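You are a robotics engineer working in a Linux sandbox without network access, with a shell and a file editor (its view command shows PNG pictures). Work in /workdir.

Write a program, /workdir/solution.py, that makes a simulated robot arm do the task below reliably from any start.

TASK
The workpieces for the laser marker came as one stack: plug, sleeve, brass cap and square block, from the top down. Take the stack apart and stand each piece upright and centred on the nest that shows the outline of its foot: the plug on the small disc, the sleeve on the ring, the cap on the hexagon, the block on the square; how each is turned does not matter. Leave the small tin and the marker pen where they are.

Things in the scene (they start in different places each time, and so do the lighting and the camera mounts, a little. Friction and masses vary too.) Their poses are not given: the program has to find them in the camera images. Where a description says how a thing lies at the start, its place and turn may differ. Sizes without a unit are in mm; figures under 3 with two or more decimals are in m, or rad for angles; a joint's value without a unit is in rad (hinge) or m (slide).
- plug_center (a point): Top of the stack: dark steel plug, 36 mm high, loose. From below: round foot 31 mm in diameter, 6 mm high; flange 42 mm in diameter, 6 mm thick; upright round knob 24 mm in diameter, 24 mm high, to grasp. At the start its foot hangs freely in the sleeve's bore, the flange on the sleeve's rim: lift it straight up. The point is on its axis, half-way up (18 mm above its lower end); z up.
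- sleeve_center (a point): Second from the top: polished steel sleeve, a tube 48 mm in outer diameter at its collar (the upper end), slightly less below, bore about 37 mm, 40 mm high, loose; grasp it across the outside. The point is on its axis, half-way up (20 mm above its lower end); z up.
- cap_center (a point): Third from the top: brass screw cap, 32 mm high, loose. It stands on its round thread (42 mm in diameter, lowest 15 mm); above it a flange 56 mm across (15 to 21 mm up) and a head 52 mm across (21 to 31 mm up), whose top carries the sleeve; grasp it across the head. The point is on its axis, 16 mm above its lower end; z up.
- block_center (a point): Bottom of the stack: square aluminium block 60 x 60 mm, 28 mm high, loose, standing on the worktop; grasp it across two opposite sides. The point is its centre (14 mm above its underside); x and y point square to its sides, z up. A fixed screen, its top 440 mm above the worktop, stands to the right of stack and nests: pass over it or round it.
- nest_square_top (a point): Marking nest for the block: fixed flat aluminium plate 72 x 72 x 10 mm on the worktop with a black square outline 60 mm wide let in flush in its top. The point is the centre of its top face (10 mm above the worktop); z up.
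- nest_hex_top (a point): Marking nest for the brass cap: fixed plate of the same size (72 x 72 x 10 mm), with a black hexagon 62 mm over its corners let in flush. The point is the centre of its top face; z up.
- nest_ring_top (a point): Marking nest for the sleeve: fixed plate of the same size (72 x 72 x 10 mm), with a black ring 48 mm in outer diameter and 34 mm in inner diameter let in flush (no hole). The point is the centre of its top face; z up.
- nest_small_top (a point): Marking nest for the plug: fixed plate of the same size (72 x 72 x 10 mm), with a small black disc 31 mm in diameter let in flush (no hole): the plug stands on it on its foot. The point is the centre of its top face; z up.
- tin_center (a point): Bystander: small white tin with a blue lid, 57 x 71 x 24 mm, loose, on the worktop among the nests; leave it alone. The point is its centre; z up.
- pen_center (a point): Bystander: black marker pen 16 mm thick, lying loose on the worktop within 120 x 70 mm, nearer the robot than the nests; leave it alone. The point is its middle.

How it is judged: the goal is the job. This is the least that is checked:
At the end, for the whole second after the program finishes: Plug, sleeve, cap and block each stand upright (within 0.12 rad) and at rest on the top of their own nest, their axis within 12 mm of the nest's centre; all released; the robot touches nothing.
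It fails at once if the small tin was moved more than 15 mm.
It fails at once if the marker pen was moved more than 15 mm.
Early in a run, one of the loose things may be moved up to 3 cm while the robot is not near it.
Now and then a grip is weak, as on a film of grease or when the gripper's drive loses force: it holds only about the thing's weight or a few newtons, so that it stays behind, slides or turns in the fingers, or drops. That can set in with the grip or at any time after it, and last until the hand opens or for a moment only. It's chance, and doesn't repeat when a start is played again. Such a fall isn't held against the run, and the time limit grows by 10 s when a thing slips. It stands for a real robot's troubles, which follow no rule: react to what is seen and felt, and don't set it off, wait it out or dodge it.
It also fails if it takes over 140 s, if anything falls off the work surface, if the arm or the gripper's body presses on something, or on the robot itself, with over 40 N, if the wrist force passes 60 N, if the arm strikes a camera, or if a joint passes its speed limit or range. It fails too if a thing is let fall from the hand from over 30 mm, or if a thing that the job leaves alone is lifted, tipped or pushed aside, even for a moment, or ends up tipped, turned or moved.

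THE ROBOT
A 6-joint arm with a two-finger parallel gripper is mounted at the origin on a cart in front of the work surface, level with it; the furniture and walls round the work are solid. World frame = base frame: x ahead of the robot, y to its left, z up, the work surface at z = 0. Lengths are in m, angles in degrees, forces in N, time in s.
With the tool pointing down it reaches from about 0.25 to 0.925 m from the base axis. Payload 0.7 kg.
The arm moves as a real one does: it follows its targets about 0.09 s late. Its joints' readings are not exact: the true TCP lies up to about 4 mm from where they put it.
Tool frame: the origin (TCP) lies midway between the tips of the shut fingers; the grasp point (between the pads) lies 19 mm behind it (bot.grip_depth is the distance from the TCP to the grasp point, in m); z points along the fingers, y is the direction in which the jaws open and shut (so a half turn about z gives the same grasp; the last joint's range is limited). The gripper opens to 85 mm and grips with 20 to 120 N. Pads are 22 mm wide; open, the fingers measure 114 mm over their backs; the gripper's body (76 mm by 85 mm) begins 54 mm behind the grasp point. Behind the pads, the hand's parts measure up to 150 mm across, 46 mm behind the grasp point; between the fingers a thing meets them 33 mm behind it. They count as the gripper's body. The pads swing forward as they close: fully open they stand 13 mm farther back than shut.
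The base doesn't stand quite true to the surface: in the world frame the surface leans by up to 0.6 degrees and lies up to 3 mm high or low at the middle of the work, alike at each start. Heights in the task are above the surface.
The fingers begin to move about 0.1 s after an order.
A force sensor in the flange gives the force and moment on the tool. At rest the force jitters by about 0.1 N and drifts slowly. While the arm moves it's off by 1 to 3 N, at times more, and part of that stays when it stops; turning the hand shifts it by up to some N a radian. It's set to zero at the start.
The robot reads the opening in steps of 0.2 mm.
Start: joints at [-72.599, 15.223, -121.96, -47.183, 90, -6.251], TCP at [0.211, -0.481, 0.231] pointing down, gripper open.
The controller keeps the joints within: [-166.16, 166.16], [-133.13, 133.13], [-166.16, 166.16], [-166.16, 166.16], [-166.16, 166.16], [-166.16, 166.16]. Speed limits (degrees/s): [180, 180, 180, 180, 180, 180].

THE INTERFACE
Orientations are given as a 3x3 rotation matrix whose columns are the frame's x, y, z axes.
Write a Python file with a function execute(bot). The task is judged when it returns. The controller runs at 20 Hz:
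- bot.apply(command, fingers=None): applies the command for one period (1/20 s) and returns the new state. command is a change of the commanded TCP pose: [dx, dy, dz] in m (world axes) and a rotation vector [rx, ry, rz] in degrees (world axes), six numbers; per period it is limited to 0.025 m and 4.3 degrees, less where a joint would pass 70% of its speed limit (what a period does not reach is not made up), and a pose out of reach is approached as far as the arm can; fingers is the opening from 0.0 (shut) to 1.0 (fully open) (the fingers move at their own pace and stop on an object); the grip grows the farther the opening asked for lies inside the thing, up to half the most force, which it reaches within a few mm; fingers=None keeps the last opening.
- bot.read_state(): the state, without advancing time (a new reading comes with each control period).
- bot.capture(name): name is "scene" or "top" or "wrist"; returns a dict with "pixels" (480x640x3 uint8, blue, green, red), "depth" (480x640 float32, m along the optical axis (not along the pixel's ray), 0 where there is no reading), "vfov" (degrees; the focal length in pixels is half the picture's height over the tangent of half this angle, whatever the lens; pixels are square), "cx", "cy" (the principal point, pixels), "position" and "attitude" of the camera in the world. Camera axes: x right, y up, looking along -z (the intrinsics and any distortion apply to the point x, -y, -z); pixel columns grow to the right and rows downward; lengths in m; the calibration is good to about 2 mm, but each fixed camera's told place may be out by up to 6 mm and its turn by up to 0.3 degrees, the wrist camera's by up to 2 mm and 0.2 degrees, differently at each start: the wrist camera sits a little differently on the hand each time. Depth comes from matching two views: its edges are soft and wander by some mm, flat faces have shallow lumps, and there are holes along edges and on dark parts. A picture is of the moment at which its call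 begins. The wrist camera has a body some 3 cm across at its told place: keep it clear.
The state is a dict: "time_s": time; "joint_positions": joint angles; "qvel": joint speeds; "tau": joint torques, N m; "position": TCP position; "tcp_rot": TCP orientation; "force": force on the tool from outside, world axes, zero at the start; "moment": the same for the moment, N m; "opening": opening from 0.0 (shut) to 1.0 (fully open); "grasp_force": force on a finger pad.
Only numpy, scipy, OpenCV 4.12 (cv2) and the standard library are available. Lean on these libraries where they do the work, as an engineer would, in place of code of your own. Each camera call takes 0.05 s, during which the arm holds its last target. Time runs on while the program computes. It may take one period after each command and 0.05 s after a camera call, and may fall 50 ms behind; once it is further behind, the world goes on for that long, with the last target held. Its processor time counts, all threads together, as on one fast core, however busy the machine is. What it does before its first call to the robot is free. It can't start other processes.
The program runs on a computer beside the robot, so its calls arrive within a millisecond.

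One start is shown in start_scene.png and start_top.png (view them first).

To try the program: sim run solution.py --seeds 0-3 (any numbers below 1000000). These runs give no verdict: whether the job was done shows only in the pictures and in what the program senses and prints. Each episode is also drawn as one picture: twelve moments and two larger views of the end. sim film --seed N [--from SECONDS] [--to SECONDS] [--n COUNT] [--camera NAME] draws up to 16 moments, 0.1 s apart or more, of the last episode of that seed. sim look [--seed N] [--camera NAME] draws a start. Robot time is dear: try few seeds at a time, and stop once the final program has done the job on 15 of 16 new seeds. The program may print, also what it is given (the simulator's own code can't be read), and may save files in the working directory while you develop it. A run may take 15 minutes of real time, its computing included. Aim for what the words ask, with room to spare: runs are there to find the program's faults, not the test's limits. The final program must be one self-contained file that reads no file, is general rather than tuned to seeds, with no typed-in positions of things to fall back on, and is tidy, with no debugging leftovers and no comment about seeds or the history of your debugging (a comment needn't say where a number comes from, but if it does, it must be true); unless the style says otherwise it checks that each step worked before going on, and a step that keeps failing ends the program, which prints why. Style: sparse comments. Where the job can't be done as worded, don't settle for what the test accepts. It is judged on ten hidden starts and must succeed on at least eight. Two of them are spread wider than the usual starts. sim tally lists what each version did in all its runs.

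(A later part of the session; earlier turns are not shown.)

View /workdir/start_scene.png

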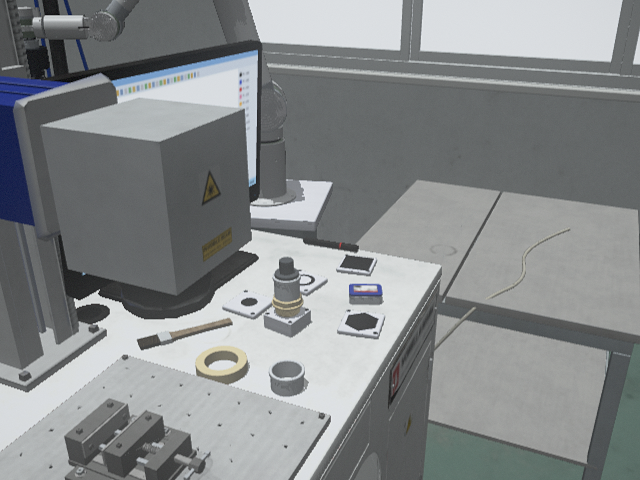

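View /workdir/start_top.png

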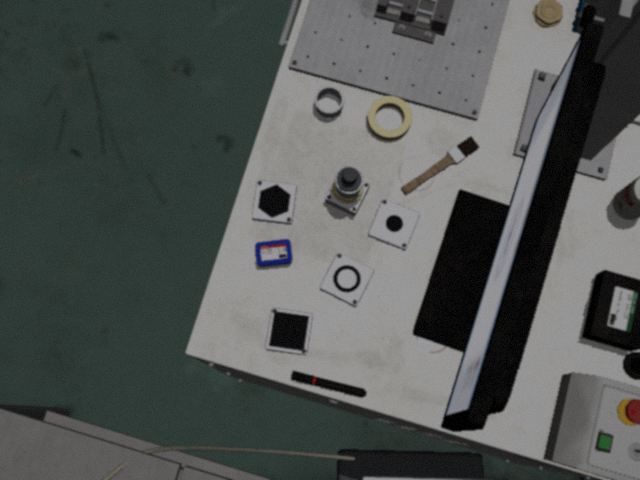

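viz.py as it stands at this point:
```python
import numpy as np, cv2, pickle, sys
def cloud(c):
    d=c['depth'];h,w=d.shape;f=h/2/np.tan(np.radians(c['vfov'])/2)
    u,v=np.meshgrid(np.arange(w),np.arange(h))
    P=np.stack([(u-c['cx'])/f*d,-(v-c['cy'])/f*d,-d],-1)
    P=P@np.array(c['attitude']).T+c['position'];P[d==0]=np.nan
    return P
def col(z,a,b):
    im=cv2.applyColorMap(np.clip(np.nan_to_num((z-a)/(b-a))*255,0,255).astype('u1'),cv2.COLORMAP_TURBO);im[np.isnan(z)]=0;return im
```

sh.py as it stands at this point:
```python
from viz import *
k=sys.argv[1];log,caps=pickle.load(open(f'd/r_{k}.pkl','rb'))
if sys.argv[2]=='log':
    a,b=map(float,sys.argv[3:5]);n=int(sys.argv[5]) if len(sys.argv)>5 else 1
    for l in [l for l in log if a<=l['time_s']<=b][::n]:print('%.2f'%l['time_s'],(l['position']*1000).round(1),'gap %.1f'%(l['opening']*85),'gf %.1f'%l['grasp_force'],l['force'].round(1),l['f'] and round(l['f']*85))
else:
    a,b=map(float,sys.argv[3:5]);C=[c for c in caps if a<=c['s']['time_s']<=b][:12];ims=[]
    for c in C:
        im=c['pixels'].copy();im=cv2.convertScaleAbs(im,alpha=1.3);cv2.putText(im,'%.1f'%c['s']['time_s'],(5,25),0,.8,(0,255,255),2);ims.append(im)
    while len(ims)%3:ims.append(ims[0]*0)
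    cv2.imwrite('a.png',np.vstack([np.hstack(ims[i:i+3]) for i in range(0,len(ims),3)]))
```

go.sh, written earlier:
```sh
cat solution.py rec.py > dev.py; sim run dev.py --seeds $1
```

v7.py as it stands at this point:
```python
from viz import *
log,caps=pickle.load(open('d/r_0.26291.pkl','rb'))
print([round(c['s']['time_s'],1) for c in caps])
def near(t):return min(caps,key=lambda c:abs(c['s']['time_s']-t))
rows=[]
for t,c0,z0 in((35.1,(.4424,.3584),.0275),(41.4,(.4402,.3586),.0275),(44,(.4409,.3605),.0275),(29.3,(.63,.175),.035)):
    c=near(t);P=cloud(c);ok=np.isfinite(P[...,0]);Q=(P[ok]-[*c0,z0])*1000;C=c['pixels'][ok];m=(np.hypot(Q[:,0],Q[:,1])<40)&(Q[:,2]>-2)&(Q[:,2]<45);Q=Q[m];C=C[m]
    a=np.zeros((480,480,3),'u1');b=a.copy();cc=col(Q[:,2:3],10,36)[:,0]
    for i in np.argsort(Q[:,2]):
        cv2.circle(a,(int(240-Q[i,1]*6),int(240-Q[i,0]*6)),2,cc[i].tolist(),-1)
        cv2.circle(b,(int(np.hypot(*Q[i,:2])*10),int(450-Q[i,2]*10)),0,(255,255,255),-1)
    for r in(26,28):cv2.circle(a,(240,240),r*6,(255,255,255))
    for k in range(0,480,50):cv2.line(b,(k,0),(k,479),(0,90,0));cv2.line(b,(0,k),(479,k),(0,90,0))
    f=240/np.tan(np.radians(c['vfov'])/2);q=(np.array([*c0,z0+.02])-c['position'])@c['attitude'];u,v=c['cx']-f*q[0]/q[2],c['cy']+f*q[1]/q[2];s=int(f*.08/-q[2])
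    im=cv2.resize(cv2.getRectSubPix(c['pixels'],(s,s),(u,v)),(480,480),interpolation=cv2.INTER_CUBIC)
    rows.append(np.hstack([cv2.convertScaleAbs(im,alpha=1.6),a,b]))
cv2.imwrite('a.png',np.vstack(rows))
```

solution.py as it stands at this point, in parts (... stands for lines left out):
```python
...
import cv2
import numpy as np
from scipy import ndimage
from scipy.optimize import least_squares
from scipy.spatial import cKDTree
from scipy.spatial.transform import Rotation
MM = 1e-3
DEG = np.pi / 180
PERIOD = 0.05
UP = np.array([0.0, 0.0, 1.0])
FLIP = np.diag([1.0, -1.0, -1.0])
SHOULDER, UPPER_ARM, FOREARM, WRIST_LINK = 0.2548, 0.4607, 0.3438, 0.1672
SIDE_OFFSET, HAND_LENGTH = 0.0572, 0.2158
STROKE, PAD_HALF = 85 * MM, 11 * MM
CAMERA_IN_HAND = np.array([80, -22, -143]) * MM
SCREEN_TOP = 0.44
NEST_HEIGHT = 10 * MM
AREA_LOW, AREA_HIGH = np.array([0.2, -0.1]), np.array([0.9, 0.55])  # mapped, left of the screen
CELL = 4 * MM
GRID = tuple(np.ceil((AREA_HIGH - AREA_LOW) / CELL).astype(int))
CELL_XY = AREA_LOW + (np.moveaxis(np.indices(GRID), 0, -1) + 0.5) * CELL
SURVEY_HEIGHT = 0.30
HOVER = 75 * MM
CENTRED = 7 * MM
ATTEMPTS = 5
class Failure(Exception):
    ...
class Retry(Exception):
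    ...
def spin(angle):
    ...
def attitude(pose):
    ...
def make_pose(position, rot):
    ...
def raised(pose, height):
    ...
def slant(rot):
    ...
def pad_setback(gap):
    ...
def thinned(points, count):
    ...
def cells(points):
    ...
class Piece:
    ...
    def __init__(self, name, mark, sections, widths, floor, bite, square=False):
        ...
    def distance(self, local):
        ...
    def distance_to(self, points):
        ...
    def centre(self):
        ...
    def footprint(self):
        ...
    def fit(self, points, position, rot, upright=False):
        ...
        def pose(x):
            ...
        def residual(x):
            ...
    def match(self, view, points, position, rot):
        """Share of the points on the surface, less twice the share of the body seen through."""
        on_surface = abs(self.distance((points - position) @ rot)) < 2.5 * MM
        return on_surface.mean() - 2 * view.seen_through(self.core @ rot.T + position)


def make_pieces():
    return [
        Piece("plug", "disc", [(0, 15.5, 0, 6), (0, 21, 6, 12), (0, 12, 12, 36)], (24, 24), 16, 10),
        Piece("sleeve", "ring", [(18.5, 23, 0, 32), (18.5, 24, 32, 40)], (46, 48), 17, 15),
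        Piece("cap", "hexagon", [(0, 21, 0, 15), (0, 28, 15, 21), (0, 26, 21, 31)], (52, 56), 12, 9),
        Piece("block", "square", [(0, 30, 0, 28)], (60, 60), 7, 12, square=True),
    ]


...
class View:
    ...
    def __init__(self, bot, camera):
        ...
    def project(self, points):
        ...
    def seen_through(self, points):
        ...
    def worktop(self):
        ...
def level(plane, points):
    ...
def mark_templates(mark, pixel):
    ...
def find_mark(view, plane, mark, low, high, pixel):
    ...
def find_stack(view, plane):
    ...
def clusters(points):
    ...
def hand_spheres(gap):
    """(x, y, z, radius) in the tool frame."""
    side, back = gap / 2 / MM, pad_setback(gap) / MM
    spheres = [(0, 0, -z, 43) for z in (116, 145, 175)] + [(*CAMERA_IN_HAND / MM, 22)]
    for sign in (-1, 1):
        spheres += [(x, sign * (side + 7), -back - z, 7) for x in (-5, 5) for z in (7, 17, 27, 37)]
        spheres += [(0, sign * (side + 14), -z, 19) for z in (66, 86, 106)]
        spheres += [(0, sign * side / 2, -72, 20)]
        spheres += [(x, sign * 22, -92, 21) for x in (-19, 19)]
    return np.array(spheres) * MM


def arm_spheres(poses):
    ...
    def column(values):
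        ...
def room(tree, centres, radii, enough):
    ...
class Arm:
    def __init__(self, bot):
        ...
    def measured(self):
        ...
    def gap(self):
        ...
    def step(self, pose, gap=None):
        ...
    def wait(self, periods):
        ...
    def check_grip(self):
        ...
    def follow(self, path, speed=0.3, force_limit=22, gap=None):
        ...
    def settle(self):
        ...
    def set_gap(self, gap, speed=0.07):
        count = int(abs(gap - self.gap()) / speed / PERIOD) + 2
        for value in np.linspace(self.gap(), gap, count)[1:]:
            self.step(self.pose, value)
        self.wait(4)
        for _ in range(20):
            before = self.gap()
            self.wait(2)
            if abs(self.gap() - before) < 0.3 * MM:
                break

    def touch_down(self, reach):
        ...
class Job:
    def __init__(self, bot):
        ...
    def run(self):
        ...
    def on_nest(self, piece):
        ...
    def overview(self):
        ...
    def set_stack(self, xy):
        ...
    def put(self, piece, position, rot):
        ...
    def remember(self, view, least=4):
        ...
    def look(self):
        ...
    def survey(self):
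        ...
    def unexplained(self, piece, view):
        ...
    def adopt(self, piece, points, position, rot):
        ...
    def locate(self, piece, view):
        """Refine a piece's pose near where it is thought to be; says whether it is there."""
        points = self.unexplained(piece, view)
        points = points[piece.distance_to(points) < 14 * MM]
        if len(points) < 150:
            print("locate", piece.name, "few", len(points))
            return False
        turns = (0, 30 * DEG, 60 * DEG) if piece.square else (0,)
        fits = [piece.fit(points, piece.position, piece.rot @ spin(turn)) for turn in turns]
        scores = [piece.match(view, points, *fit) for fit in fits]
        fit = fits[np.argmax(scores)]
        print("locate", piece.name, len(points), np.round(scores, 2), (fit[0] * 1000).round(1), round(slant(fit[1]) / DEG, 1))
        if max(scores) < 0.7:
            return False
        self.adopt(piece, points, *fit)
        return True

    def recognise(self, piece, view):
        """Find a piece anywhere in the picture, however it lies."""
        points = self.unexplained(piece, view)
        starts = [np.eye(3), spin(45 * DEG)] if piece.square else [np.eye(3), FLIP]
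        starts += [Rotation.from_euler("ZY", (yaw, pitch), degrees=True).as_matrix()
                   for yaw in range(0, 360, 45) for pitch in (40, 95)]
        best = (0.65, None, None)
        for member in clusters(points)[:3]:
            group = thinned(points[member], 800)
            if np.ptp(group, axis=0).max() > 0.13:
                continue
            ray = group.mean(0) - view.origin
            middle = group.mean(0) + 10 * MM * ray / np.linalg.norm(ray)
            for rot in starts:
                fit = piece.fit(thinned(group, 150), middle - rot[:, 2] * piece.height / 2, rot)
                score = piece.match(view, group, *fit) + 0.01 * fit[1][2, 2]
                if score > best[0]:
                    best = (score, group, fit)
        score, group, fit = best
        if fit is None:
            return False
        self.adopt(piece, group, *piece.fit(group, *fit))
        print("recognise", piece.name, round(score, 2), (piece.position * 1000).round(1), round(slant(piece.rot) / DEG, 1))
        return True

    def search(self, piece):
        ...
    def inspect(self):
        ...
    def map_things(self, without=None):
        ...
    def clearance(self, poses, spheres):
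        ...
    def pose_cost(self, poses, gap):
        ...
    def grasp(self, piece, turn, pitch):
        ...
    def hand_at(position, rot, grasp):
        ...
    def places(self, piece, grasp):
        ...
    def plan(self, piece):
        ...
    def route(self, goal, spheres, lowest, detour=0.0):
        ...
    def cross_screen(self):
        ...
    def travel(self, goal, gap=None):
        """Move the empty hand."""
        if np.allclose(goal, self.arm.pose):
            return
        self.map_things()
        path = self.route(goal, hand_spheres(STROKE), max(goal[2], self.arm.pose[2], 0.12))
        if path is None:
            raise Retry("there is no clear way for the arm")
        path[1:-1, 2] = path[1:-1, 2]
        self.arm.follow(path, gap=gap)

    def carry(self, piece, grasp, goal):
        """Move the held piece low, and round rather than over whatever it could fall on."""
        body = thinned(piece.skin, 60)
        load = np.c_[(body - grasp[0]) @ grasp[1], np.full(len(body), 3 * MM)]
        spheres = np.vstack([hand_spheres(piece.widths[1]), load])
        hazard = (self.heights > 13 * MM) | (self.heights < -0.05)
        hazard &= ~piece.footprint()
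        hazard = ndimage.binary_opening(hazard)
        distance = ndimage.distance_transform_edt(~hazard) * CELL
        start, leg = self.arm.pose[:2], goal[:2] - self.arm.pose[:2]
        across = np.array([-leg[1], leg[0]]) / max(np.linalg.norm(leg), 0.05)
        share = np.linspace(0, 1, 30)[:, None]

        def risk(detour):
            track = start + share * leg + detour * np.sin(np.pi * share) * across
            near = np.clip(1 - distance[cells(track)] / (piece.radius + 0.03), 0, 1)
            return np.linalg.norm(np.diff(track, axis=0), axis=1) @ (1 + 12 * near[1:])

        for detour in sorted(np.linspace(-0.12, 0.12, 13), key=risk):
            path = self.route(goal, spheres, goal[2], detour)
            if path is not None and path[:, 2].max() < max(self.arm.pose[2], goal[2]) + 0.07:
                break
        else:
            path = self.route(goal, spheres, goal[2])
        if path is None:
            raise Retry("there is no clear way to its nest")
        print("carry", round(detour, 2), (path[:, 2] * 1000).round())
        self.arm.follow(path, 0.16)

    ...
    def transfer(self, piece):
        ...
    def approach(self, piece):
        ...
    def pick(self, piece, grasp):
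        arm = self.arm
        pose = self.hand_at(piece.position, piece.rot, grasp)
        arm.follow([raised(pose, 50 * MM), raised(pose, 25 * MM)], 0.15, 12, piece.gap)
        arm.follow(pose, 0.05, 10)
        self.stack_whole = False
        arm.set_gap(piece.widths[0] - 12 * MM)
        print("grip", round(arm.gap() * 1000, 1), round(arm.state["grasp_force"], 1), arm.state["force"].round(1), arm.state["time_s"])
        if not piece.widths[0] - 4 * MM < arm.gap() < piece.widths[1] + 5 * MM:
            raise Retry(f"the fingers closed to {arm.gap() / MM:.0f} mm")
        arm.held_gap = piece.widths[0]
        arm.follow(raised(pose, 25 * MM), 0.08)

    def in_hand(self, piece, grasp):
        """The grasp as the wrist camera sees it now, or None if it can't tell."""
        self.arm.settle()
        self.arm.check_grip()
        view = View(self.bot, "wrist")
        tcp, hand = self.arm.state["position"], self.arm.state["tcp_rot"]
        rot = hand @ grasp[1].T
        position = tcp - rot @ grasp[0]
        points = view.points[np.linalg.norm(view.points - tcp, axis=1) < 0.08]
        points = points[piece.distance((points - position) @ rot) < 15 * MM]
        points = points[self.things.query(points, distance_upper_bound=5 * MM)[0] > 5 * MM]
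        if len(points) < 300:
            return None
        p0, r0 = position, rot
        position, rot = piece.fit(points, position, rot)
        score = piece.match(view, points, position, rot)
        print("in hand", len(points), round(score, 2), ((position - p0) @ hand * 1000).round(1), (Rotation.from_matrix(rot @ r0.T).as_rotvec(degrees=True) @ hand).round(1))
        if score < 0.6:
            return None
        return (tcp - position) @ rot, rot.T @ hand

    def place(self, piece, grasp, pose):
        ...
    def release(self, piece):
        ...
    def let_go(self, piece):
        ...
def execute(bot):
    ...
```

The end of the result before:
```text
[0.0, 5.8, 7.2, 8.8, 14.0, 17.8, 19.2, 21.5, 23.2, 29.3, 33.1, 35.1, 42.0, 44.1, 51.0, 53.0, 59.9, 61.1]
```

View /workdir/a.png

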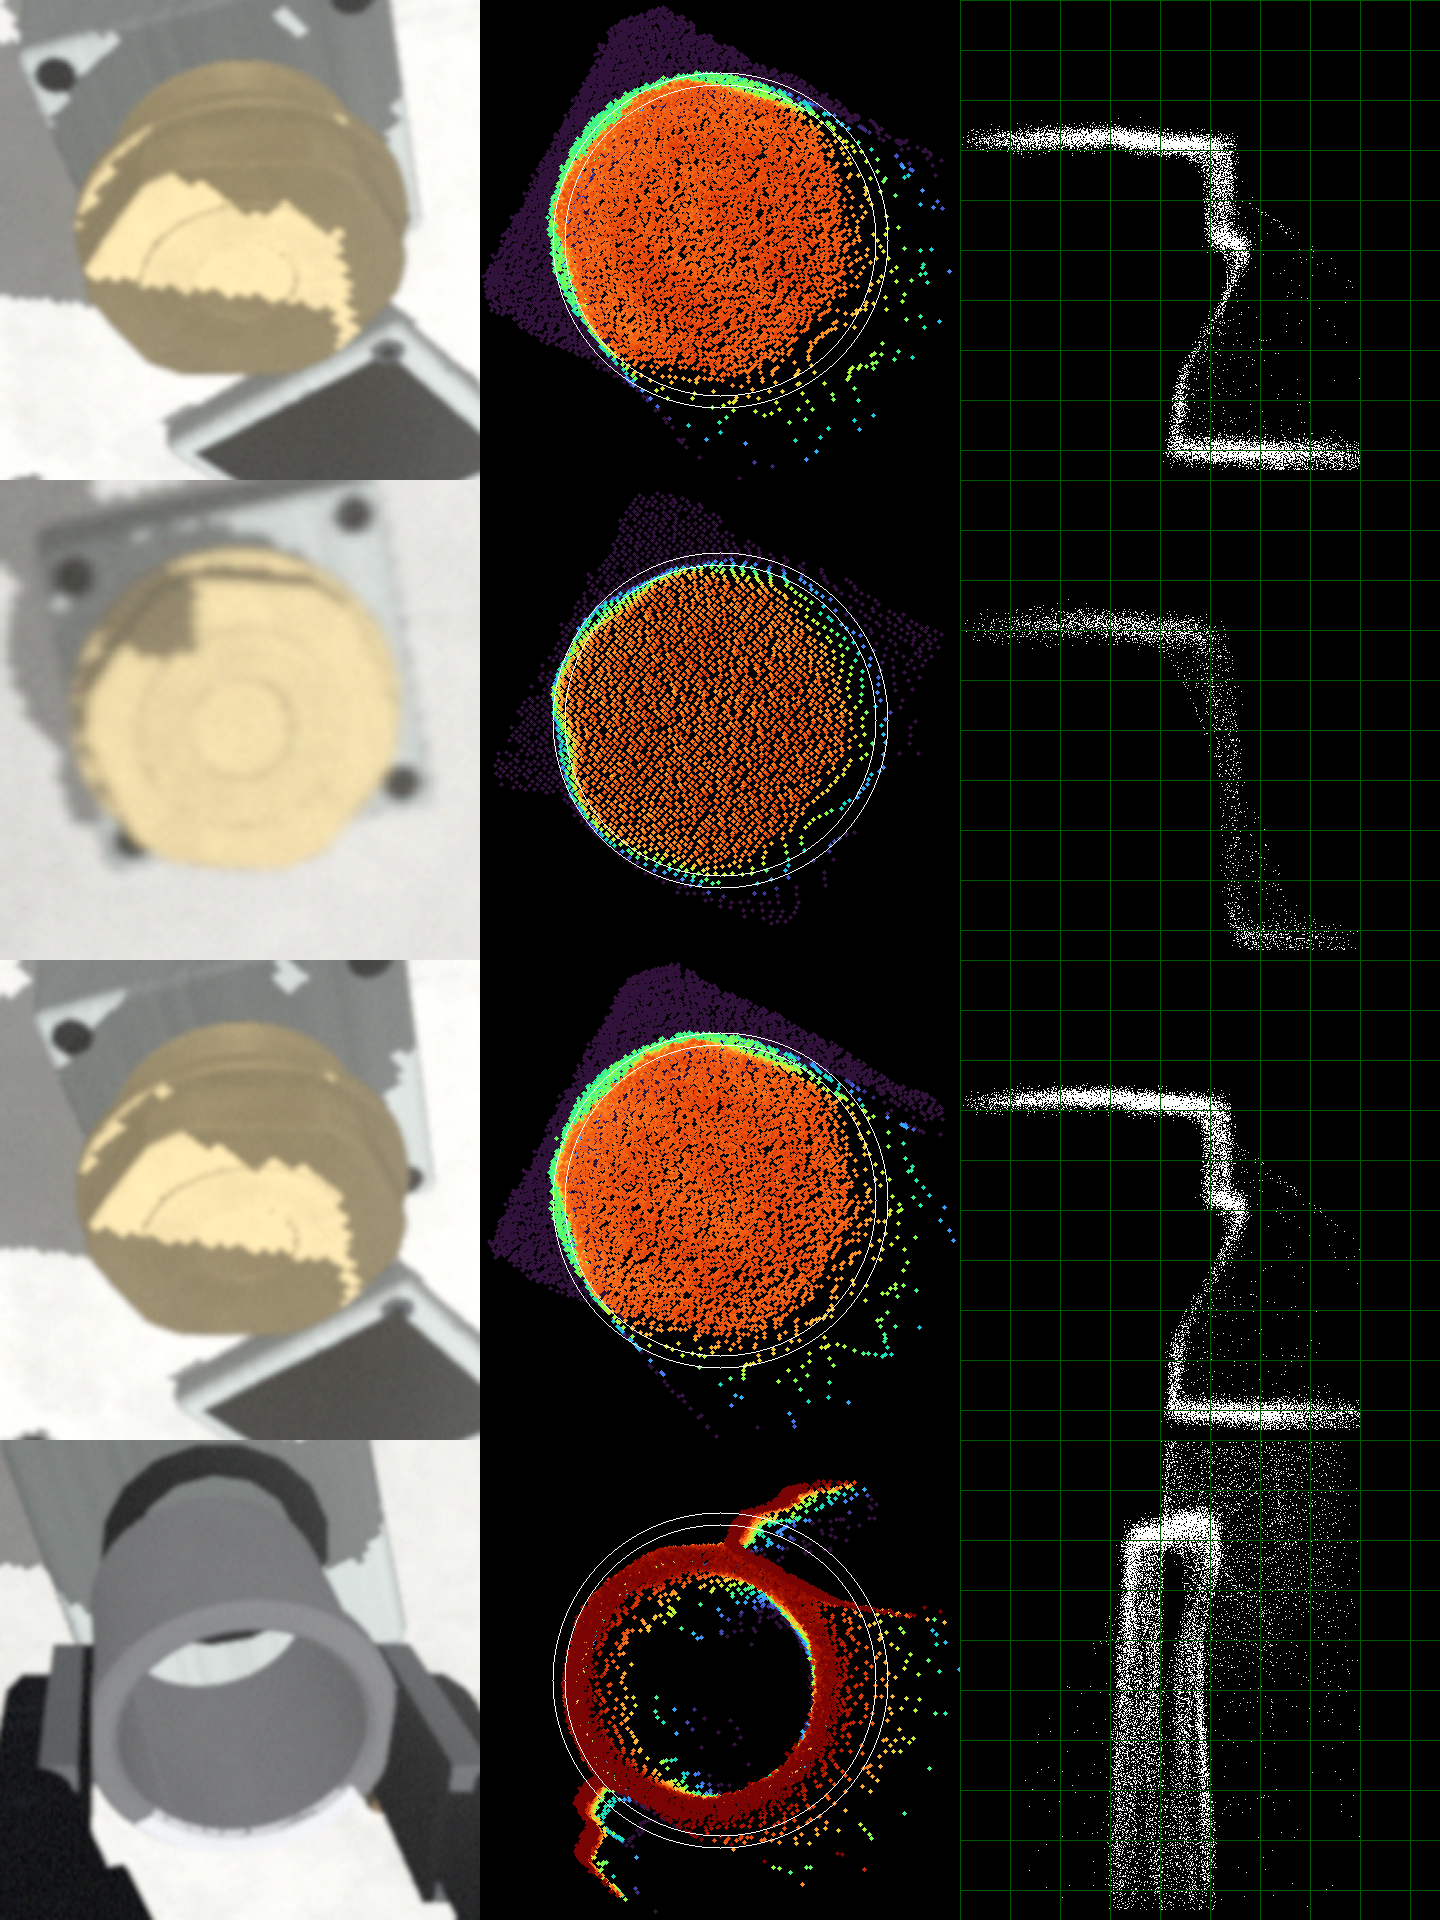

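```bash
cd /workdir; cat > v8.py <<'E'
from viz import *
log,caps=pickle.load(open('d/r_0.26291.pkl','rb'))
def near(t):return min(caps,key=lambda c:abs(c['s']['time_s']-t))
rows=[]
for t in (7.2,8.8,14.0,35.1):
    c=near(t);P=cloud(c);ok=np.isfinite(P[...,0]);Q=(P[ok]-c['s']['position'])@c['s']['tcp_rot']*1000;Q=Q[(Q[:,2]<20)&(abs(Q[:,0])<45)]
    a=np.zeros((480,800,3),'u1');b=np.zeros((480,480,3),'u1');cc=col(Q[:,0:1],-25,25)[:,0]
    for i in np.argsort(Q[:,0]):
        cv2.circle(a,(int(400+Q[i,1]*5),int(400+Q[i,2]*5)),0,cc[i].tolist(),-1)
        if Q[i,1]>0:cv2.circle(b,(int(250+Q[i,0]*5),int(400+Q[i,2]*5)),0,(255,255,255),-1)
    for im in a,b:
      for k in range(0,800,50):cv2.line(im,(k,0),(k,479),(0,90,0));cv2.line(im,(0,k),(799,k),(0,90,0) if k!=400 else (0,0,255))
    cv2.putText(a,'%.1f'%(c['s']['opening']*85),(5,470),0,.8,(0,255,255),2)
    rows.append(np.hstack([a,b]))
cv2.imwrite('a.png',np.vstack(rows))
E
python3 v8.py;python3 sh.py 0.26291 log 10.8 11.5;python3 sh.py 0.26291 log 25.3 26
```

View /workdir/a.png

```text
10.84 [441.9 358.7 104.9] gap 42.8 gf 0.0 [0.2 8.1 0.1] 36
10.89 [441.9 358.7 104.9] gap 39.5 gf 0.0 [0.3 8.4 0.1] 32
10.94 [441.9 358.7 104.9] gap 35.9 gf 0.0 [0.2 8.3 0.3] 29
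10.99 [441.9 358.7 104.9] gap 32.7 gf 0.0 [ 0.6  8.2 -0.1] 26
11.04 [441.9 358.7 104.9] gap 29.1 gf 0.0 [ 0.2  8.1 -0.1] 22
11.09 [441.9 358.7 104.9] gap 25.8 gf 0.0 [-0.2  8.2 -0.2] 19
11.14 [442.  358.8 105. ] gap 22.8 gf 25.5 [0.  8.3 1.6] 15
11.19 [442.1 358.9 105.1] gap 21.8 gf 58.5 [-0.4  7.9  3.4] 12
11.24 [442.1 358.9 105.1] gap 21.8 gf 58.6 [-0.8  7.9  3. ] None
11.29 [442.1 358.9 105.1] gap 21.8 gf 58.6 [-0.3  7.5  3.3] None
11.34 [442.1 358.9 105.1] gap 21.8 gf 58.6 [-0.8  7.5  3. ] None
11.39 [442.1 358.9 105.1] gap 21.8 gf 58.6 [-0.3  7.7  3.2] None
11.44 [442.1 358.9 105.1] gap 21.8 gf 58.6 [-0.5  7.4  3.3] None
11.49 [442.1 358.9 105.1] gap 21.8 gf 58.6 [-0.5  7.6  3.1] None
25.32 [439.  355.6  70.5] gap 63.7 gf 0.0 [-0.5  9.6  0.1] 57
25.37 [439.  355.6  70.5] gap 60.4 gf 0.0 [-0.8  9.5 -0.2] 54
25.42 [439.  355.6  70.5] gap 57.1 gf 0.0 [-1.2  9.6 -0.1] 50
25.47 [439.  355.6  70.5] gap 53.8 gf 0.0 [-1.   9.5 -0.1] 47
25.52 [439.1 355.6  70.5] gap 50.5 gf 0.0 [-1.   9.6 -0.3] 44
25.57 [439.1 355.6  70.5] gap 47.2 gf 1.0 [-0.8  9.3  0.4] 41
25.62 [439.5 355.8  70.8] gap 45.1 gf 60.0 [-2.   8.9  6.6] 37
25.67 [439.5 355.8  70.8] gap 45.1 gf 60.2 [-1.8  8.6  6.1] 34
25.72 [439.5 355.8  70.8] gap 45.1 gf 60.2 [-2.   9.   5.9] None
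25.77 [439.5 355.8  70.8] gap 45.1 gf 60.2 [-1.9  8.9  6.3] None
25.82 [439.5 355.8  70.8] gap 45.1 gf 60.2 [-2.   8.7  6. ] None
25.87 [439.5 355.8  70.8] gap 45.1 gf 60.2 [-2.1  9.   5.9] None
25.92 [439.5 355.8  70.8] gap 45.1 gf 60.2 [-1.8  8.7  5.9] None
25.97 [439.5 355.8  70.8] gap 45.1 gf 60.2 [-1.9  8.9  6.1] None
```

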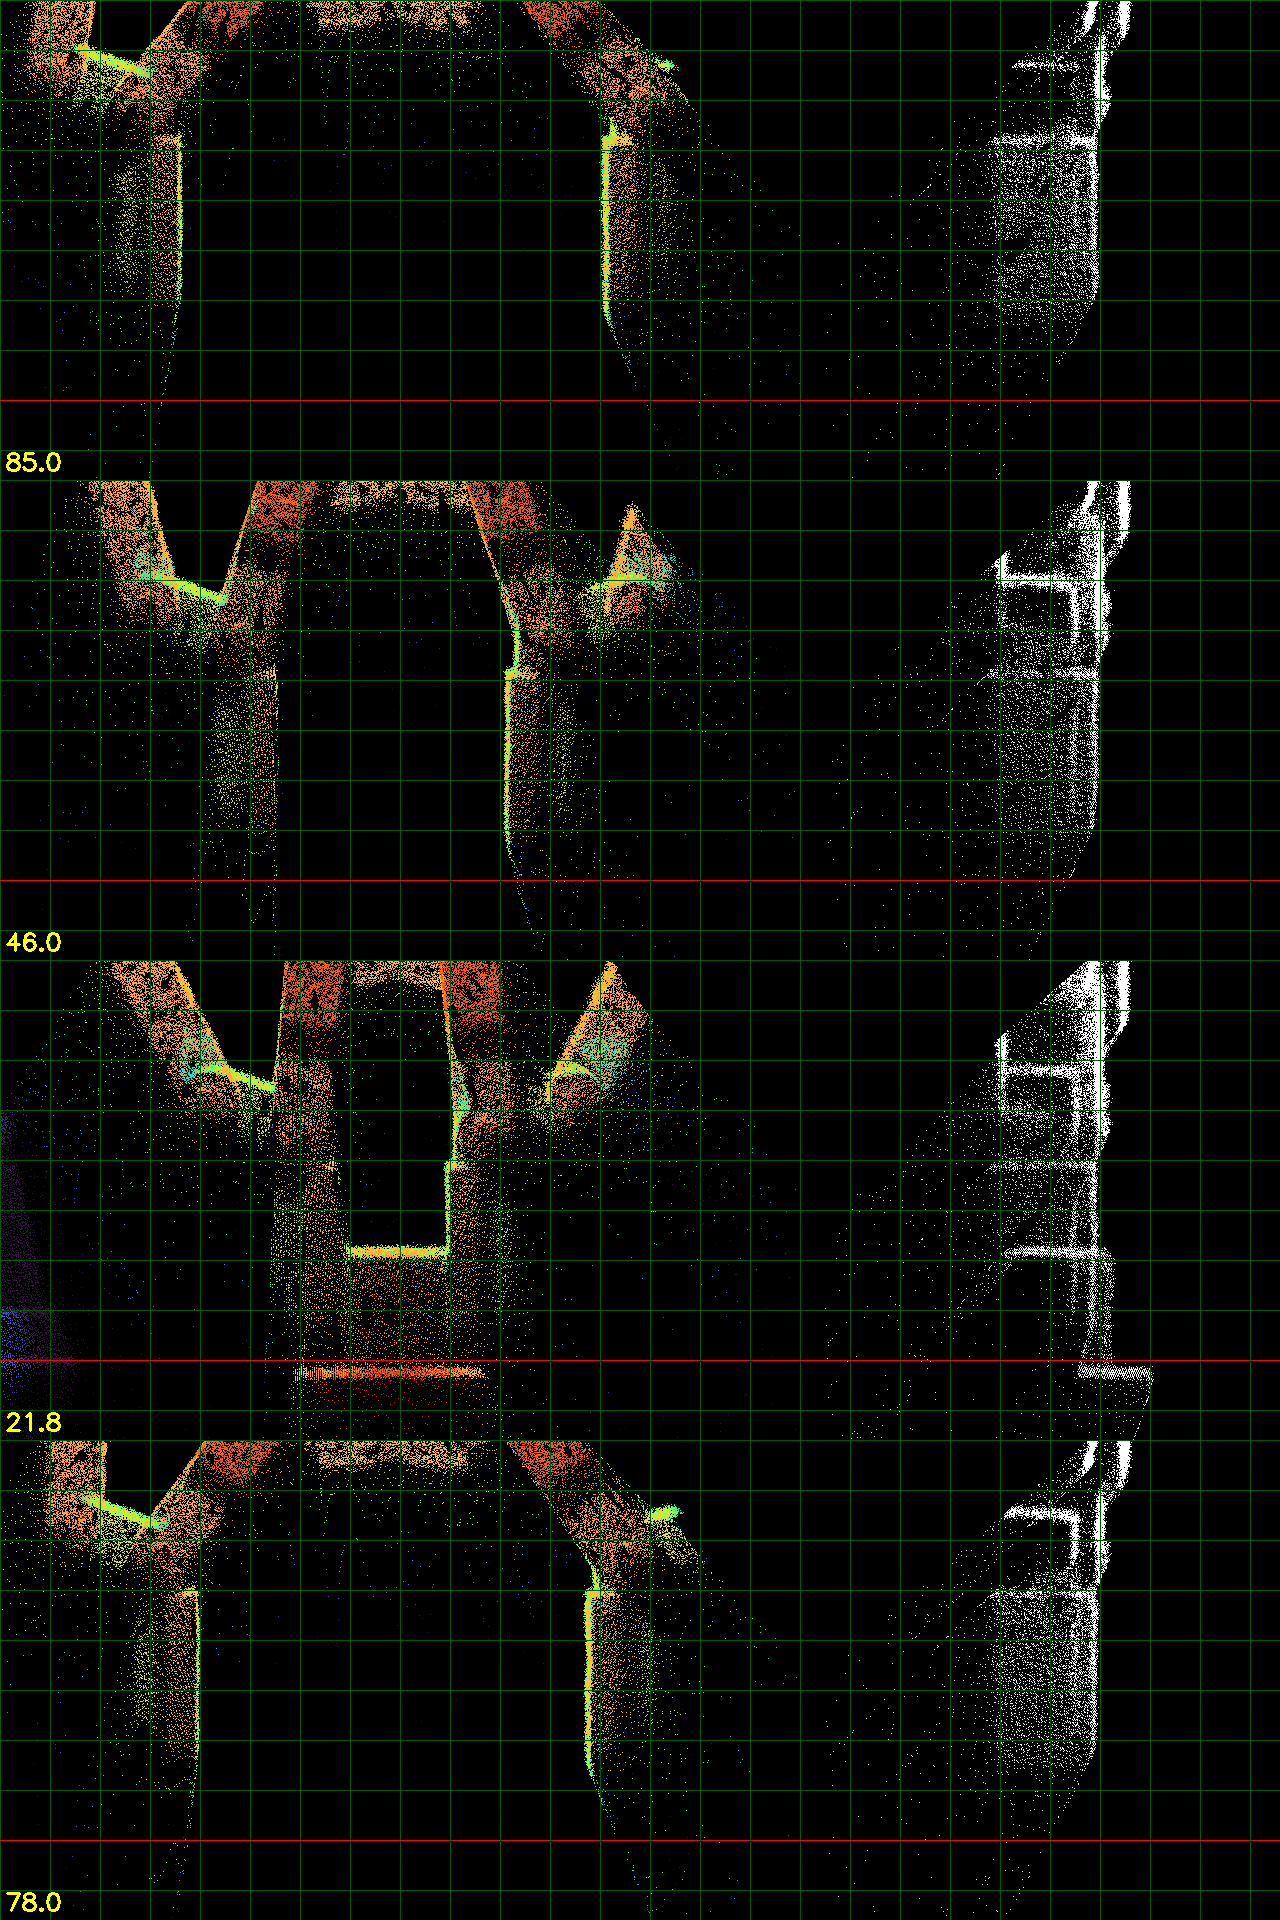

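```bash
cd /workdir; python3 - <<'E'
s=open('solution.py').read()
def rep(a,b):
    global s
    assert s.count(a)==1,a
    s=s.replace(a,b)
rep("(0, sign * (side + 14), -z, 19) for z in (66, 86, 106)","(0, sign * (0.7 * side + 28), -z, 19) for z in (68, 86, 106)")
rep("""        count = int(abs(gap - self.gap()) / speed / PERIOD) + 2
        for value in np.linspace(self.gap(), gap, count)[1:]:
            self.step(self.pose, value)
        self.wait(4)
        for _ in range(20):
            before = self.gap()
            self.wait(2)
            if abs(self.gap() - before) < 0.3 * MM:
                break
""","""        \"\"\"Move the fingers, rising if their forward swing presses on something.\"\"\"
        ramp = np.linspace(self.gap(), gap, int(abs(gap - self.gap()) / speed / PERIOD) + 2)[1:]
        rest, still = self.wait(2)[2], 0
        for value in np.r_[ramp, np.full(40, gap)]:
            before, pressed = self.gap(), self.state["force"][2] - rest
            self.step(raised(self.pose, min(pressed / 60, 1) * MM if pressed > 6 else 0), value)
            still = still + 1 if value == gap and abs(self.gap() - before) < 0.3 * MM else 0
            if still > 3:
                break
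""")
rep("""        turns = (0, 30 * DEG, 60 * DEG) if piece.square else (0,)
        fits = [piece.fit(points, piece.position, piece.rot @ spin(turn)) for turn in turns]
        scores = [piece.match(view, points, *fit) for fit in fits]
        fit = fits[np.argmax(scores)]
        print("locate", piece.name, len(points), np.round(scores, 2), (fit[0] * 1000).round(1), round(slant(fit[1]) / DEG, 1))
        if max(scores) < 0.7:
            return False
""","""        score, fit = piece.best_fit(view, points, piece.position, piece.rot)
        print("locate", piece.name, len(points), np.round(score, 2), (fit[0] * 1000).round(1), round(slant(fit[1]) / DEG, 1))
        if score < 0.7:
            return False
""")
rep("""        return on_surface.mean() - 2 * view.seen_through(self.core @ rot.T + position)
""","""        return on_surface.mean() - 2 * view.seen_through(self.core @ rot.T + position)

    def best_fit(self, view, points, position, rot):
        \"\"\"Match and pose of the best fit from a few starts round the given pose.\"\"\"
        best = (-np.inf, None)
        for x, y, turn in ((0, 0, 0), (5, 0, 30), (-5, 0, 60), (0, 5, 15), (0, -5, 45)):
            fit = self.fit(points, position + rot @ (x * MM, y * MM, 0), rot @ spin(turn * DEG))
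            best = max(best, (self.match(view, points, *fit), fit), key=lambda option: option[0])
            if best[0] > 0.95:
                break
        return best
""")
rep("""        position, rot = piece.fit(points, position, rot)
        score = piece.match(view, points, position, rot)
""","""        score, (position, rot) = piece.best_fit(view, points, position, rot)
        if not piece.square:
            rot = Rotation.align_vectors(rot[:, 2], r0[:, 2])[0].as_matrix() @ r0
""")
rep("+ 0.01 * fit[1][2, 2]","+ 0.08 * fit[1][2, 2]")
rep("""        arm.follow(raised(pose, 25 * MM), 0.08)
""","""        arm.follow(raised(pose, 15 * MM), 0.06)
        self.in_hand(piece, grasp)
""")
rep("        path[1:-1, 2] = path[1:-1, 2]\n","")
rep("""print("carry", round(detour, 2), (path[:, 2] * 1000).round())""","""print("carry", round(detour, 2), *(path[::2, 2] * 1000).round().astype(int))""")
open('solution.py','w').write(s)
E
sh go.sh 1; sh go.sh 11
```

```text
seed 1: ran (55.6 s, 1.35 s of it while the program computed)
  peaks (forces smoothed over 0.04 s; joint_speed as a share of its limit): {'wrist_N': 28.1, 'joint_speed': 0.35}
  printed:
    locate block 459 0.94 [441.4 358.1  -1.5] 1.0
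    plug 0.96 [0.537      0.325      0.00908295] [0.54  0.332]
    sleeve 0.92 [0.63      0.176     0.0101794] [0.632 0.182]
    cap 0.97 [0.487      0.124      0.01073225] [0.488 0.132]
    block 0.96 [0.39       0.245      0.00986268] [0.392 0.254]
    locate block 1025 0.97 [441.7 356.4  -0.8] 0.3
    plug 0.67 [0.538      0.324      0.00959972] [0.54  0.332]
    sleeve 0.93 [0.63       0.175      0.01074774] [0.632 0.182]
    cap 0.97 [0.488      0.124      0.01130495] [0.488 0.132]
    block 0.9 [0.39       0.244      0.01040301] [0.392 0.254]
    plan plug 0.4 [45.  0.  0.] [45.  0.  0.] [[30.0, 30.0], [14.0, 17.0]]
    locate plug 3222 1.0 [441.9 359.   90.8] 1.1
    grip 21.8 58.8 [-0.3  8.3  2.9] 11.3917
    in hand 3381 1.0 [-0.4 -1.8 -0.6] [-0.  -1.3 -0. ]
    carry 0.0 137 137 129 111 75
    in hand 4457 1.0 [-0.2 -1.4 -0.6] [ 0.3 -0.7  0. ]
    touch -0.3 21.8 16.1917
    locate plug 3447 1.0 [536.9 325.8   9.1] 0.7
    error [-0.1  1.1 -0. ]
    plan sleeve 6.6 [45.  7. -0.] [45.  7. -0.] [[30.0, 25.0], [20.0, 20.0]]
    locate sleeve 4572 1.0 [440.1 358.7  57.1] 0.7
    grip 45.1 60.2 [-1.4  7.9  5.5] 22.175
    in hand 5852 1.0 [ 0.3 -1.  -0.5] [ 0.  -0.1 -0. ]
    carry -0.04 90 90 90 56 50 50 50 50 50 50 50
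    in hand 13555 1.0 [-0.3 -1.2 -0.5] [ 0.1 -0.5 -0. ]
    touch -0.3 45.1 27.875
    locate sleeve 4743 1.0 [630.3 175.9  10.1] 0.4
    error [ 0.4  0.5 -0.4]
    plan cap 17.5 [45. 35.  0.] [45. 35.  0.] [[30.0, 30.0], [20.0, 20.0]]
    locate cap 8903 1.0 [442.1 358.9  27.5] 0.4
    grip 49.8 59.3 [-2.5 12.1 15.6] 34.3917
    in hand 9703 1.0 [-0.8 -1.8  0.4] [-0.1 -0.7  0. ]
    carry 0.0 66 66 58 50 50 50 50 50 50 50
    in hand 13039 1.0 [-0.1 -1.5  0.1] [-0.1  0.2  0.1]
    touch 0.7 49.8 39.55
    locate cap 9069 1.0 [487.5 123.7  11.4] 0.7
    error [ 0.1 -0.   0.3]
    plan block 8.5 [64. 14.  0.] [60. 14. -0.] [[30.0, 30.0], [18.0, 16.0]]
    locate block 14480 0.98 [441.8 358.5  -1. ] 0.4
    grip 58.5 63.7 [-5.8  7.7 14.9] 46.0583
    in hand 24020 0.97 [-0.1 -3.3 -0.2] [-0.1 -0.5  0.2]
    carry 0.0 19 24 36 38 36 39
    in hand 28653 1.0 [-0.1  0.3 -0.3] [-0.  -0.5  0.2]
    touch 0.2 58.5 50.4583
    locate block 14859 0.97 [390.4 244.7   9.8] 0.6
    error [ 0.4  0.4 -0.3]
    locate plug 1444 0.98 [536.9 325.6   8.9] 1.0
    locate sleeve 1841 0.99 [630.1 176.2   8.5] 0.1
    locate cap 1706 0.95 [485.8 122.1  10.5] 0.7
    locate block 3142 0.94 [386.6 246.5   9.6] 0.3
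    All four pieces stand on their nests.
    rec 0.26291
seed 1 drawn, picture: /workdir/pics/film_17_1.png
1 run
seed 11: ran (61.3 s, 2.85 s of it while the program computed)
  peaks (forces smoothed over 0.04 s; joint_speed as a share of its limit): {'wrist_N': 24.55, 'joint_speed': 0.41}
  printed:
    locate block 1262 0.98 [555.2  87.6  -1.3] 0.9
    plug 0.4 [0.6        0.326      0.00699459] [0.598 0.328]
    sleeve 0.92 [0.634      0.202      0.00821306] [0.63  0.202]
    cap 0.97 [0.408     0.356     0.0062186] [0.404 0.358]
    block 0.97 [0.473      0.251      0.00734518] [0.47  0.252]
    locate block 815 0.96 [553.9  87.6  -1.1] 0.6
    plug 0.92 [0.6        0.327      0.00712356] [0.598 0.328]
    sleeve 0.93 [0.634      0.201      0.00836651] [0.63  0.202]
    cap 0.97 [0.408      0.355      0.00634297] [0.404 0.358]
    block 0.97 [0.473      0.25       0.00747903] [0.47  0.252]
    plan plug 17.9 [45. 35.  0.] [45. 35.  0.] [[30.0, 30.0], [15.0, 20.0]]
    locate plug 5035 1.0 [554.3  88.   93.2] 1.0
    grip 21.6 58.5 [3.7 4.4 2.4] 11.3333
    in hand 3710 1.0 [-0.7  1.  -0.4] [-0.6 -0.8  0.4]
    carry 0.0 142 142 142 116 80 54 54 54 54 54
    in hand 5332 1.0 [-0.8  0.9 -0.4] [-0.9 -0.8  0.6]
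    touch 2.7 21.6 16.5333
    locate plug 5261 1.0 [599.7 327.8   9.2] 0.7
    error [-0.4  1.   2.1]
    plan sleeve 17.5 [45. 35.  0.] [45. 35.  0.] [[30.0, 30.0], [20.0, 20.0]]
    locate sleeve 9027 0.55 [555.3  91.4  59.2] 1.9
    sleeve: it is not where it was expected 21.7417
    locate plug few 0
    locate cap 1534 0.86 [553.4  85.   27.4] 0.9
    locate block 813 0.92 [552.2  87.8  -1.7] 1.2
    recognise sleeve 1.05 [552.7  87.2  56.6] 0.0
    plan sleeve 18.5 [60. 35.  0.] [60. 35.  0.] [[30.0, 30.0], [20.0, 20.0]]
    locate sleeve 9578 1.0 [553.3  87.   59.4] 0.9
    grip 45.1 60.1 [2.4 4.8 7.1] 28.0833
    in hand 8519 0.96 [-0.7  1.4 -0.5] [-1.  -0.6  0.7]
    carry 0.08 101 101 75 53 53 53 53
    in hand 15321 1.0 [-1.3  0.7 -0.2] [-0.1 -1.5  0.1]
    touch 2.2 45.1 33.1
    locate sleeve 9143 1.0 [634.4 201.6   9.8] 1.0
    error [0.4 0.5 1.4]
    plan cap 17.9 [45. 35.  0.] [45. 35.  0.] [[30.0, 30.0], [20.0, 20.0]]
    locate cap 9423 1.0 [553.1  87.2  29. ] 0.2
    grip 49.8 59.7 [ 1.3  4.2 17.7] 39.3417
    in hand 10850 1.0 [-0.6  1.5 -0.2] [-0.7 -0.3  0.5]
    carry 0.0 61 61 61 61 45 45 45 45 45 45 45 45
    in hand 13307 1.0 [-0.2  0.8 -0.4] [-0.5  0.2  0.3]
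    touch 4.7 49.6 44.5083
    locate cap 9135 1.0 [408.2 356.3   8.7] 0.2
    error [0.2 0.9 2.4]
    plan block 19.9 [77. 35.  0.] [75. 35. -0.] [[30.0, 30.0], [20.0, 19.0]]
    locate block 17066 1.0 [554.4  87.8   0.9] 0.4
    grip 58.5 63.7 [-0.1  5.5  9.3] 51.2833
    in hand 19083 0.96 [-0.9  2.1 -0.2] [-0.  -0.6  0.2]
    carry -0.02 25 27 30 32 35 37 39 40
    in hand 25014 1.0 [-0.8  1.6 -0.3] [-0.2 -0.5  0.2]
    touch 2.7 58.5 55.875
    locate block 17246 1.0 [472.8 251.4   9.5] 0.3
    error [-0.3  1.   2. ]
    locate plug 1508 0.98 [600.9 328.    6.8] 1.0
    locate sleeve 1637 1.0 [635.  201.8   6.6] 0.9
    locate cap 2415 0.96 [407.5 358.1   6.2] 1.5
    locate block 3363 0.91 [472.9 249.6   7. ] 0.6
    All four pieces stand on their nests.
    rec 0.25980
seed 11 drawn, picture: /workdir/pics/film_18_11.png
1 run
```

View /workdir/pics/film_18_11.png

```bash
cd /workdir; python3 - <<'E'
import pickle,numpy as np
for k in('0.26291','0.25980'):
    log,caps=pickle.load(open(f'd/r_{k}.pkl','rb'))
    F=np.array([l['force'] for l in log]);t=np.array([l['time_s'] for l in log])
    from scipy.ndimage import median_filter
    D=np.linalg.norm(F-median_filter(F,(61,1)),axis=1)
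    print(k,[(round(a,2),round(b)) for a,b in zip(t.tolist(),D.tolist()) if b>12])
E
python3 sh.py 0.26291 log 45.5 46.8;python3 sh.py 0.26291 log 50 51; python3 sh.py 0.25980 log 43.5 45
```

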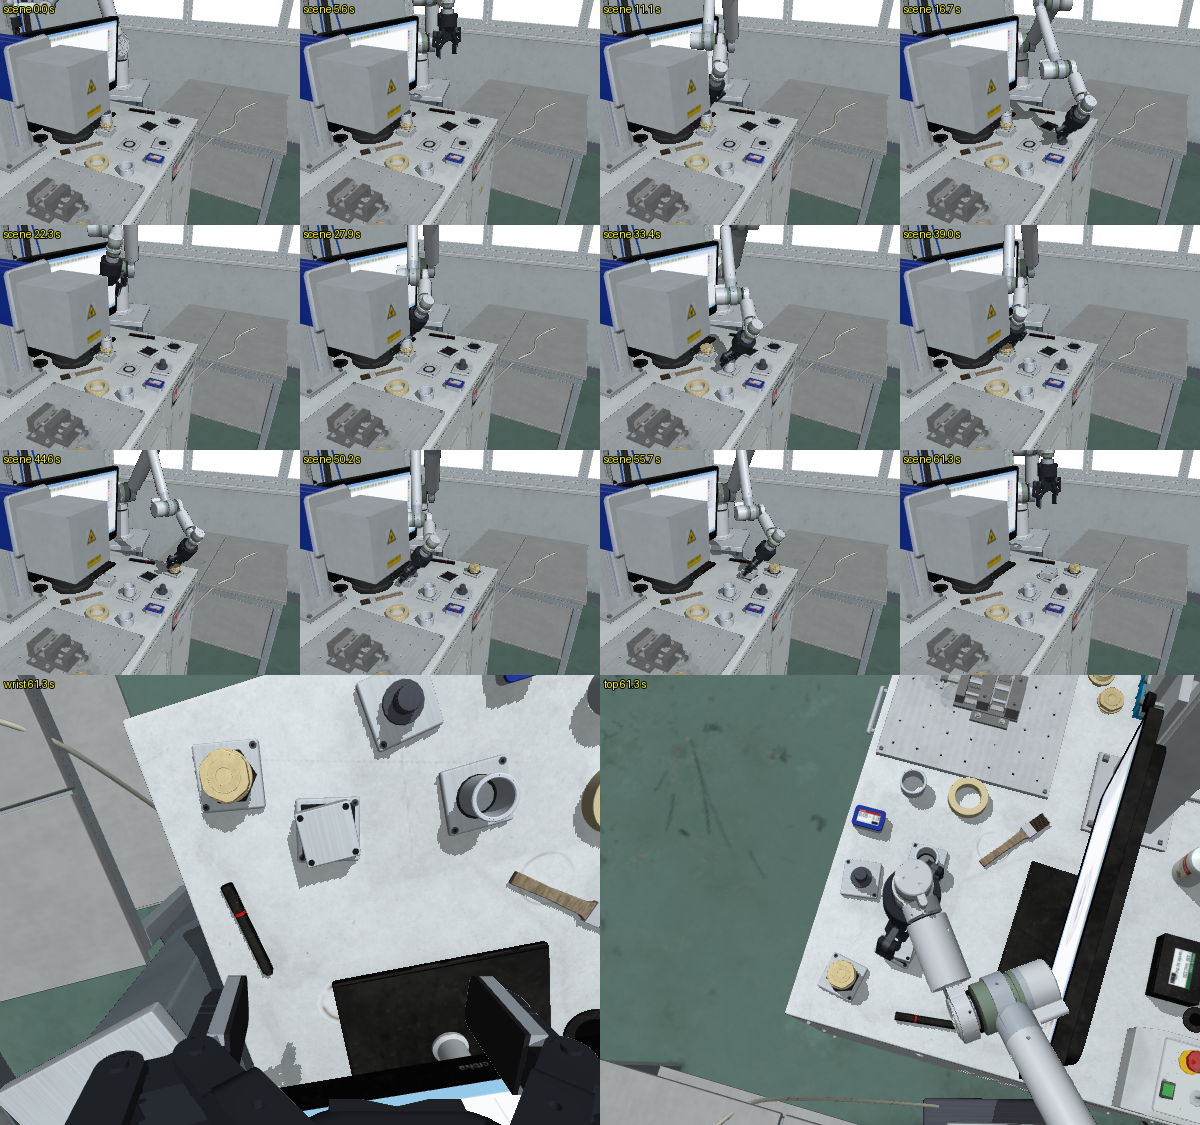

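```text
0.26291 [(34.14, 19), (34.19, 28), (34.24, 29), (34.29, 24), (34.34, 22), (34.39, 19), (34.44, 18), (34.49, 18), (34.54, 18), (34.59, 16), (45.81, 26), (45.86, 27), (45.91, 25), (45.96, 25), (46.01, 21), (46.06, 17), (46.11, 14), (46.16, 14), (46.21, 14), (50.41, 13), (50.46, 13)]
0.25980 [(39.09, 16), (39.14, 24), (39.19, 25), (39.24, 25), (39.29, 24), (39.34, 19), (39.39, 17), (39.44, 17), (39.49, 17), (39.54, 14)]
45.51 [439.3 354.7   1.4] gap 78.7 gf 0.0 [-1.2  9.8 -0.7] 72
45.56 [439.3 354.7   1.4] gap 75.4 gf 0.0 [-0.9  9.4 -0.4] 68
45.61 [439.3 354.7   1.4] gap 71.9 gf 0.0 [-1.   9.5 -0.6] 65
45.66 [439.3 354.7   1.4] gap 68.6 gf 0.0 [-1.3  9.3 -1.1] 62
45.71 [439.3 354.8   1.4] gap 65.3 gf 0.0 [-1.1  9.1 -1.4] 58
45.76 [439.4 354.8   1.5] gap 61.8 gf 0.0 [-1.7  8.7 -2.1] 55
45.81 [439.9 355.    1.8] gap 59.0 gf 40.4 [-7.4  7.5 23.6] 51
45.86 [440.1 355.2   2. ] gap 58.5 gf 64.5 [-7.8  6.1 24.1] 48
45.91 [440.1 355.2   2. ] gap 58.5 gf 64.3 [-7.5  6.4 22.2] 48
45.96 [440.1 355.2   2. ] gap 58.5 gf 64.3 [-7.8  6.3 22.6] 48
46.01 [440.1 355.2   2. ] gap 58.5 gf 64.1 [-6.7  7.  18.3] 48
46.06 [440.  355.2   2. ] gap 58.5 gf 63.7 [-5.8  7.7 14.9] 48
46.11 [440.  355.2   2. ] gap 58.5 gf 63.4 [-4.1  9.2 12. ] None
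46.16 [440.  355.2   2. ] gap 58.5 gf 63.4 [-3.9  8.9 12.3] None
46.21 [440.  355.2   2. ] gap 58.5 gf 63.4 [-3.7  8.9 11.8] None
46.26 [440.  355.1   2.1] gap 58.5 gf 62.7 [-0.4 11.4  5.4] None
46.31 [439.8 354.9   2.1] gap 58.5 gf 63.4 [-0.9 10.5  2.4] None
46.36 [439.1 354.5   2.2] gap 58.5 gf 64.3 [-0.5  9.7 -2.8] None
46.41 [438.4 354.    2.9] gap 58.5 gf 64.7 [-1.7 10.5 -5.1] None
46.46 [438.3 353.9   4.7] gap 58.5 gf 64.7 [-1.4 10.6 -4.6] None
46.51 [438.6 354.1   7.2] gap 58.5 gf 64.7 [-1.6  9.5 -4. ] None
46.56 [438.8 354.3   9.9] gap 58.5 gf 64.7 [-1.8  9.2 -3.9] None
46.61 [439.1 354.5  12.4] gap 58.5 gf 64.7 [-2.1  9.4 -3.4] None
46.66 [439.3 354.6  14.3] gap 58.5 gf 64.7 [-1.8 10.3 -3.9] None
46.71 [439.4 354.7  15.5] gap 58.5 gf 64.7 [-0.6  9.4 -4.5] None
46.76 [439.4 354.7  16.2] gap 58.5 gf 64.7 [-0.6  9.7 -4.2] None
50.01 [387.4 240.7  16.9] gap 58.5 gf 64.7 [-1.   9.8 -3.1] None
50.06 [387.4 240.7  16.3] gap 58.5 gf 64.7 [-1.3  9.4 -3.1] None
50.11 [387.4 240.7  15.8] gap 58.5 gf 64.7 [-1.   9.5 -3. ] None
50.16 [387.4 240.7  15.3] gap 58.5 gf 64.7 [-1.1  9.3 -2.3] None
50.21 [387.4 240.7  14.8] gap 58.5 gf 64.7 [-1.   9.2 -3. ] None
50.26 [387.5 240.7  14.3] gap 58.5 gf 64.7 [-0.7  9.6 -2.9] None
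50.31 [387.5 240.8  13.8] gap 58.5 gf 64.7 [-1.1  9.7 -3.1] None
50.36 [387.5 240.8  13.3] gap 58.5 gf 64.7 [-1.   9.4 -2.6] None
50.41 [387.6 240.8  13. ] gap 58.5 gf 66.0 [-3.5  8.4 10.1] None
50.46 [387.9 241.   13. ] gap 58.5 gf 66.1 [-4.   8.5 10.8] None
50.51 [387.9 241.   13. ] gap 58.5 gf 66.0 [-3.4  8.6  9. ] None
50.56 [387.9 241.   13. ] gap 58.5 gf 66.0 [-3.2  8.5  9. ] None
50.61 [387.9 241.   13. ] gap 58.5 gf 66.0 [-3.   8.2  9.3] 62
50.66 [387.9 241.   13. ] gap 58.5 gf 66.0 [-3.3  8.7  9.2] 65
50.71 [387.9 240.9  12.9] gap 61.5 gf 0.0 [-0.9  9.7  0. ] 69
50.76 [387.8 240.9  12.9] gap 65.1 gf 0.0 [-1.1  8.8 -0.6] 72
50.81 [387.8 240.9  12.9] gap 68.4 gf 0.0 [-0.6  9.4 -0.4] 75
50.86 [387.8 240.9  12.9] gap 71.6 gf 0.0 [-0.8  9.5 -0.5] 79
50.91 [387.9 240.9  12.9] gap 75.2 gf 0.0 [-0.5  9.8 -0.3] 82
50.96 [387.8 240.9  12.9] gap 78.5 gf 0.0 [-0.5  9.9  0.1] 82
43.51 [401.4 349.6  41.9] gap 49.6 gf 62.4 [ 4.7  2.8 -3.5] None
43.56 [401.8 350.   40.5] gap 49.6 gf 62.4 [ 3.2  2.9 -3.6] None
43.61 [402.3 350.3  38.6] gap 49.6 gf 62.4 [ 2.8  3.  -3.5] None
43.66 [402.7 350.6  36.5] gap 49.6 gf 62.4 [ 3.   3.1 -3.9] None
43.71 [403.  350.9  34.3] gap 49.6 gf 62.4 [ 3.3  3.  -3.6] None
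43.76 [403.3 351.1  32.2] gap 49.6 gf 62.4 [ 3.7  3.  -3. ] None
43.81 [403.1 351.   30.1] gap 49.6 gf 62.4 [ 3.3  3.7 -3.2] None
43.86 [402.6 350.6  28.4] gap 49.6 gf 62.4 [ 3.   3.7 -3.8] None
43.91 [402.2 350.4  27.1] gap 49.6 gf 62.4 [ 3.   3.4 -3.9] None
43.96 [401.8 350.4  26.3] gap 49.6 gf 62.4 [ 3.8  3.5 -4.4] None
44.01 [401.6 350.4  25.9] gap 49.6 gf 62.4 [ 3.7  3.6 -3.8] None
44.06 [401.5 350.4  25.8] gap 49.6 gf 62.4 [ 3.7  4.  -3.8] None
44.11 [401.4 350.5  25.8] gap 49.6 gf 62.4 [ 3.8  4.3 -3.8] None
44.16 [401.3 350.4  25.8] gap 49.6 gf 62.4 [ 3.9  4.  -4. ] None
44.21 [401.3 350.4  25.7] gap 49.6 gf 62.4 [ 4.   3.6 -3.9] None
44.26 [401.3 350.4  25.7] gap 49.6 gf 62.4 [ 3.7  3.4 -3.3] None
44.31 [401.4 350.5  25.4] gap 49.6 gf 62.4 [ 3.7  3.2 -2.5] None
44.36 [401.3 350.4  24.9] gap 49.6 gf 62.4 [ 3.4  3.4 -3.4] None
44.41 [401.2 350.4  24.3] gap 49.6 gf 57.6 [ 3.2  3.9 -3.2] None
44.46 [401.4 350.5  24. ] gap 49.6 gf 57.3 [3.7 2.5 1.9] None
44.51 [401.5 350.6  23.7] gap 49.6 gf 57.9 [3.1 2.5 3.8] None
44.56 [401.4 350.5  23.6] gap 50.0 gf 43.3 [ 3.7  3.3 -0.7] None
44.61 [401.4 350.6  23.6] gap 50.0 gf 39.8 [ 3.1  3.8 -1.8] None
44.66 [401.4 350.6  23.6] gap 50.0 gf 38.9 [ 3.4  3.8 -1.9] 53
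44.71 [401.4 350.6  23.6] gap 50.0 gf 38.7 [ 3.3  3.7 -2.2] 56
44.76 [401.3 350.5  23.5] gap 52.6 gf 2.2 [ 4.   4.2 -3.4] 59
44.81 [401.2 350.4  23.4] gap 55.7 gf 0.0 [ 3.6  3.9 -1.8] 62
44.86 [401.2 350.4  23.4] gap 59.0 gf 0.0 [ 3.3  3.5 -1.7] 65
44.91 [401.2 350.4  23.4] gap 62.0 gf 0.0 [ 3.6  3.7 -1.6] 69
44.96 [401.2 350.4  23.4] gap 65.3 gf 0.0 [ 3.5  3.5 -1.5] 72
```

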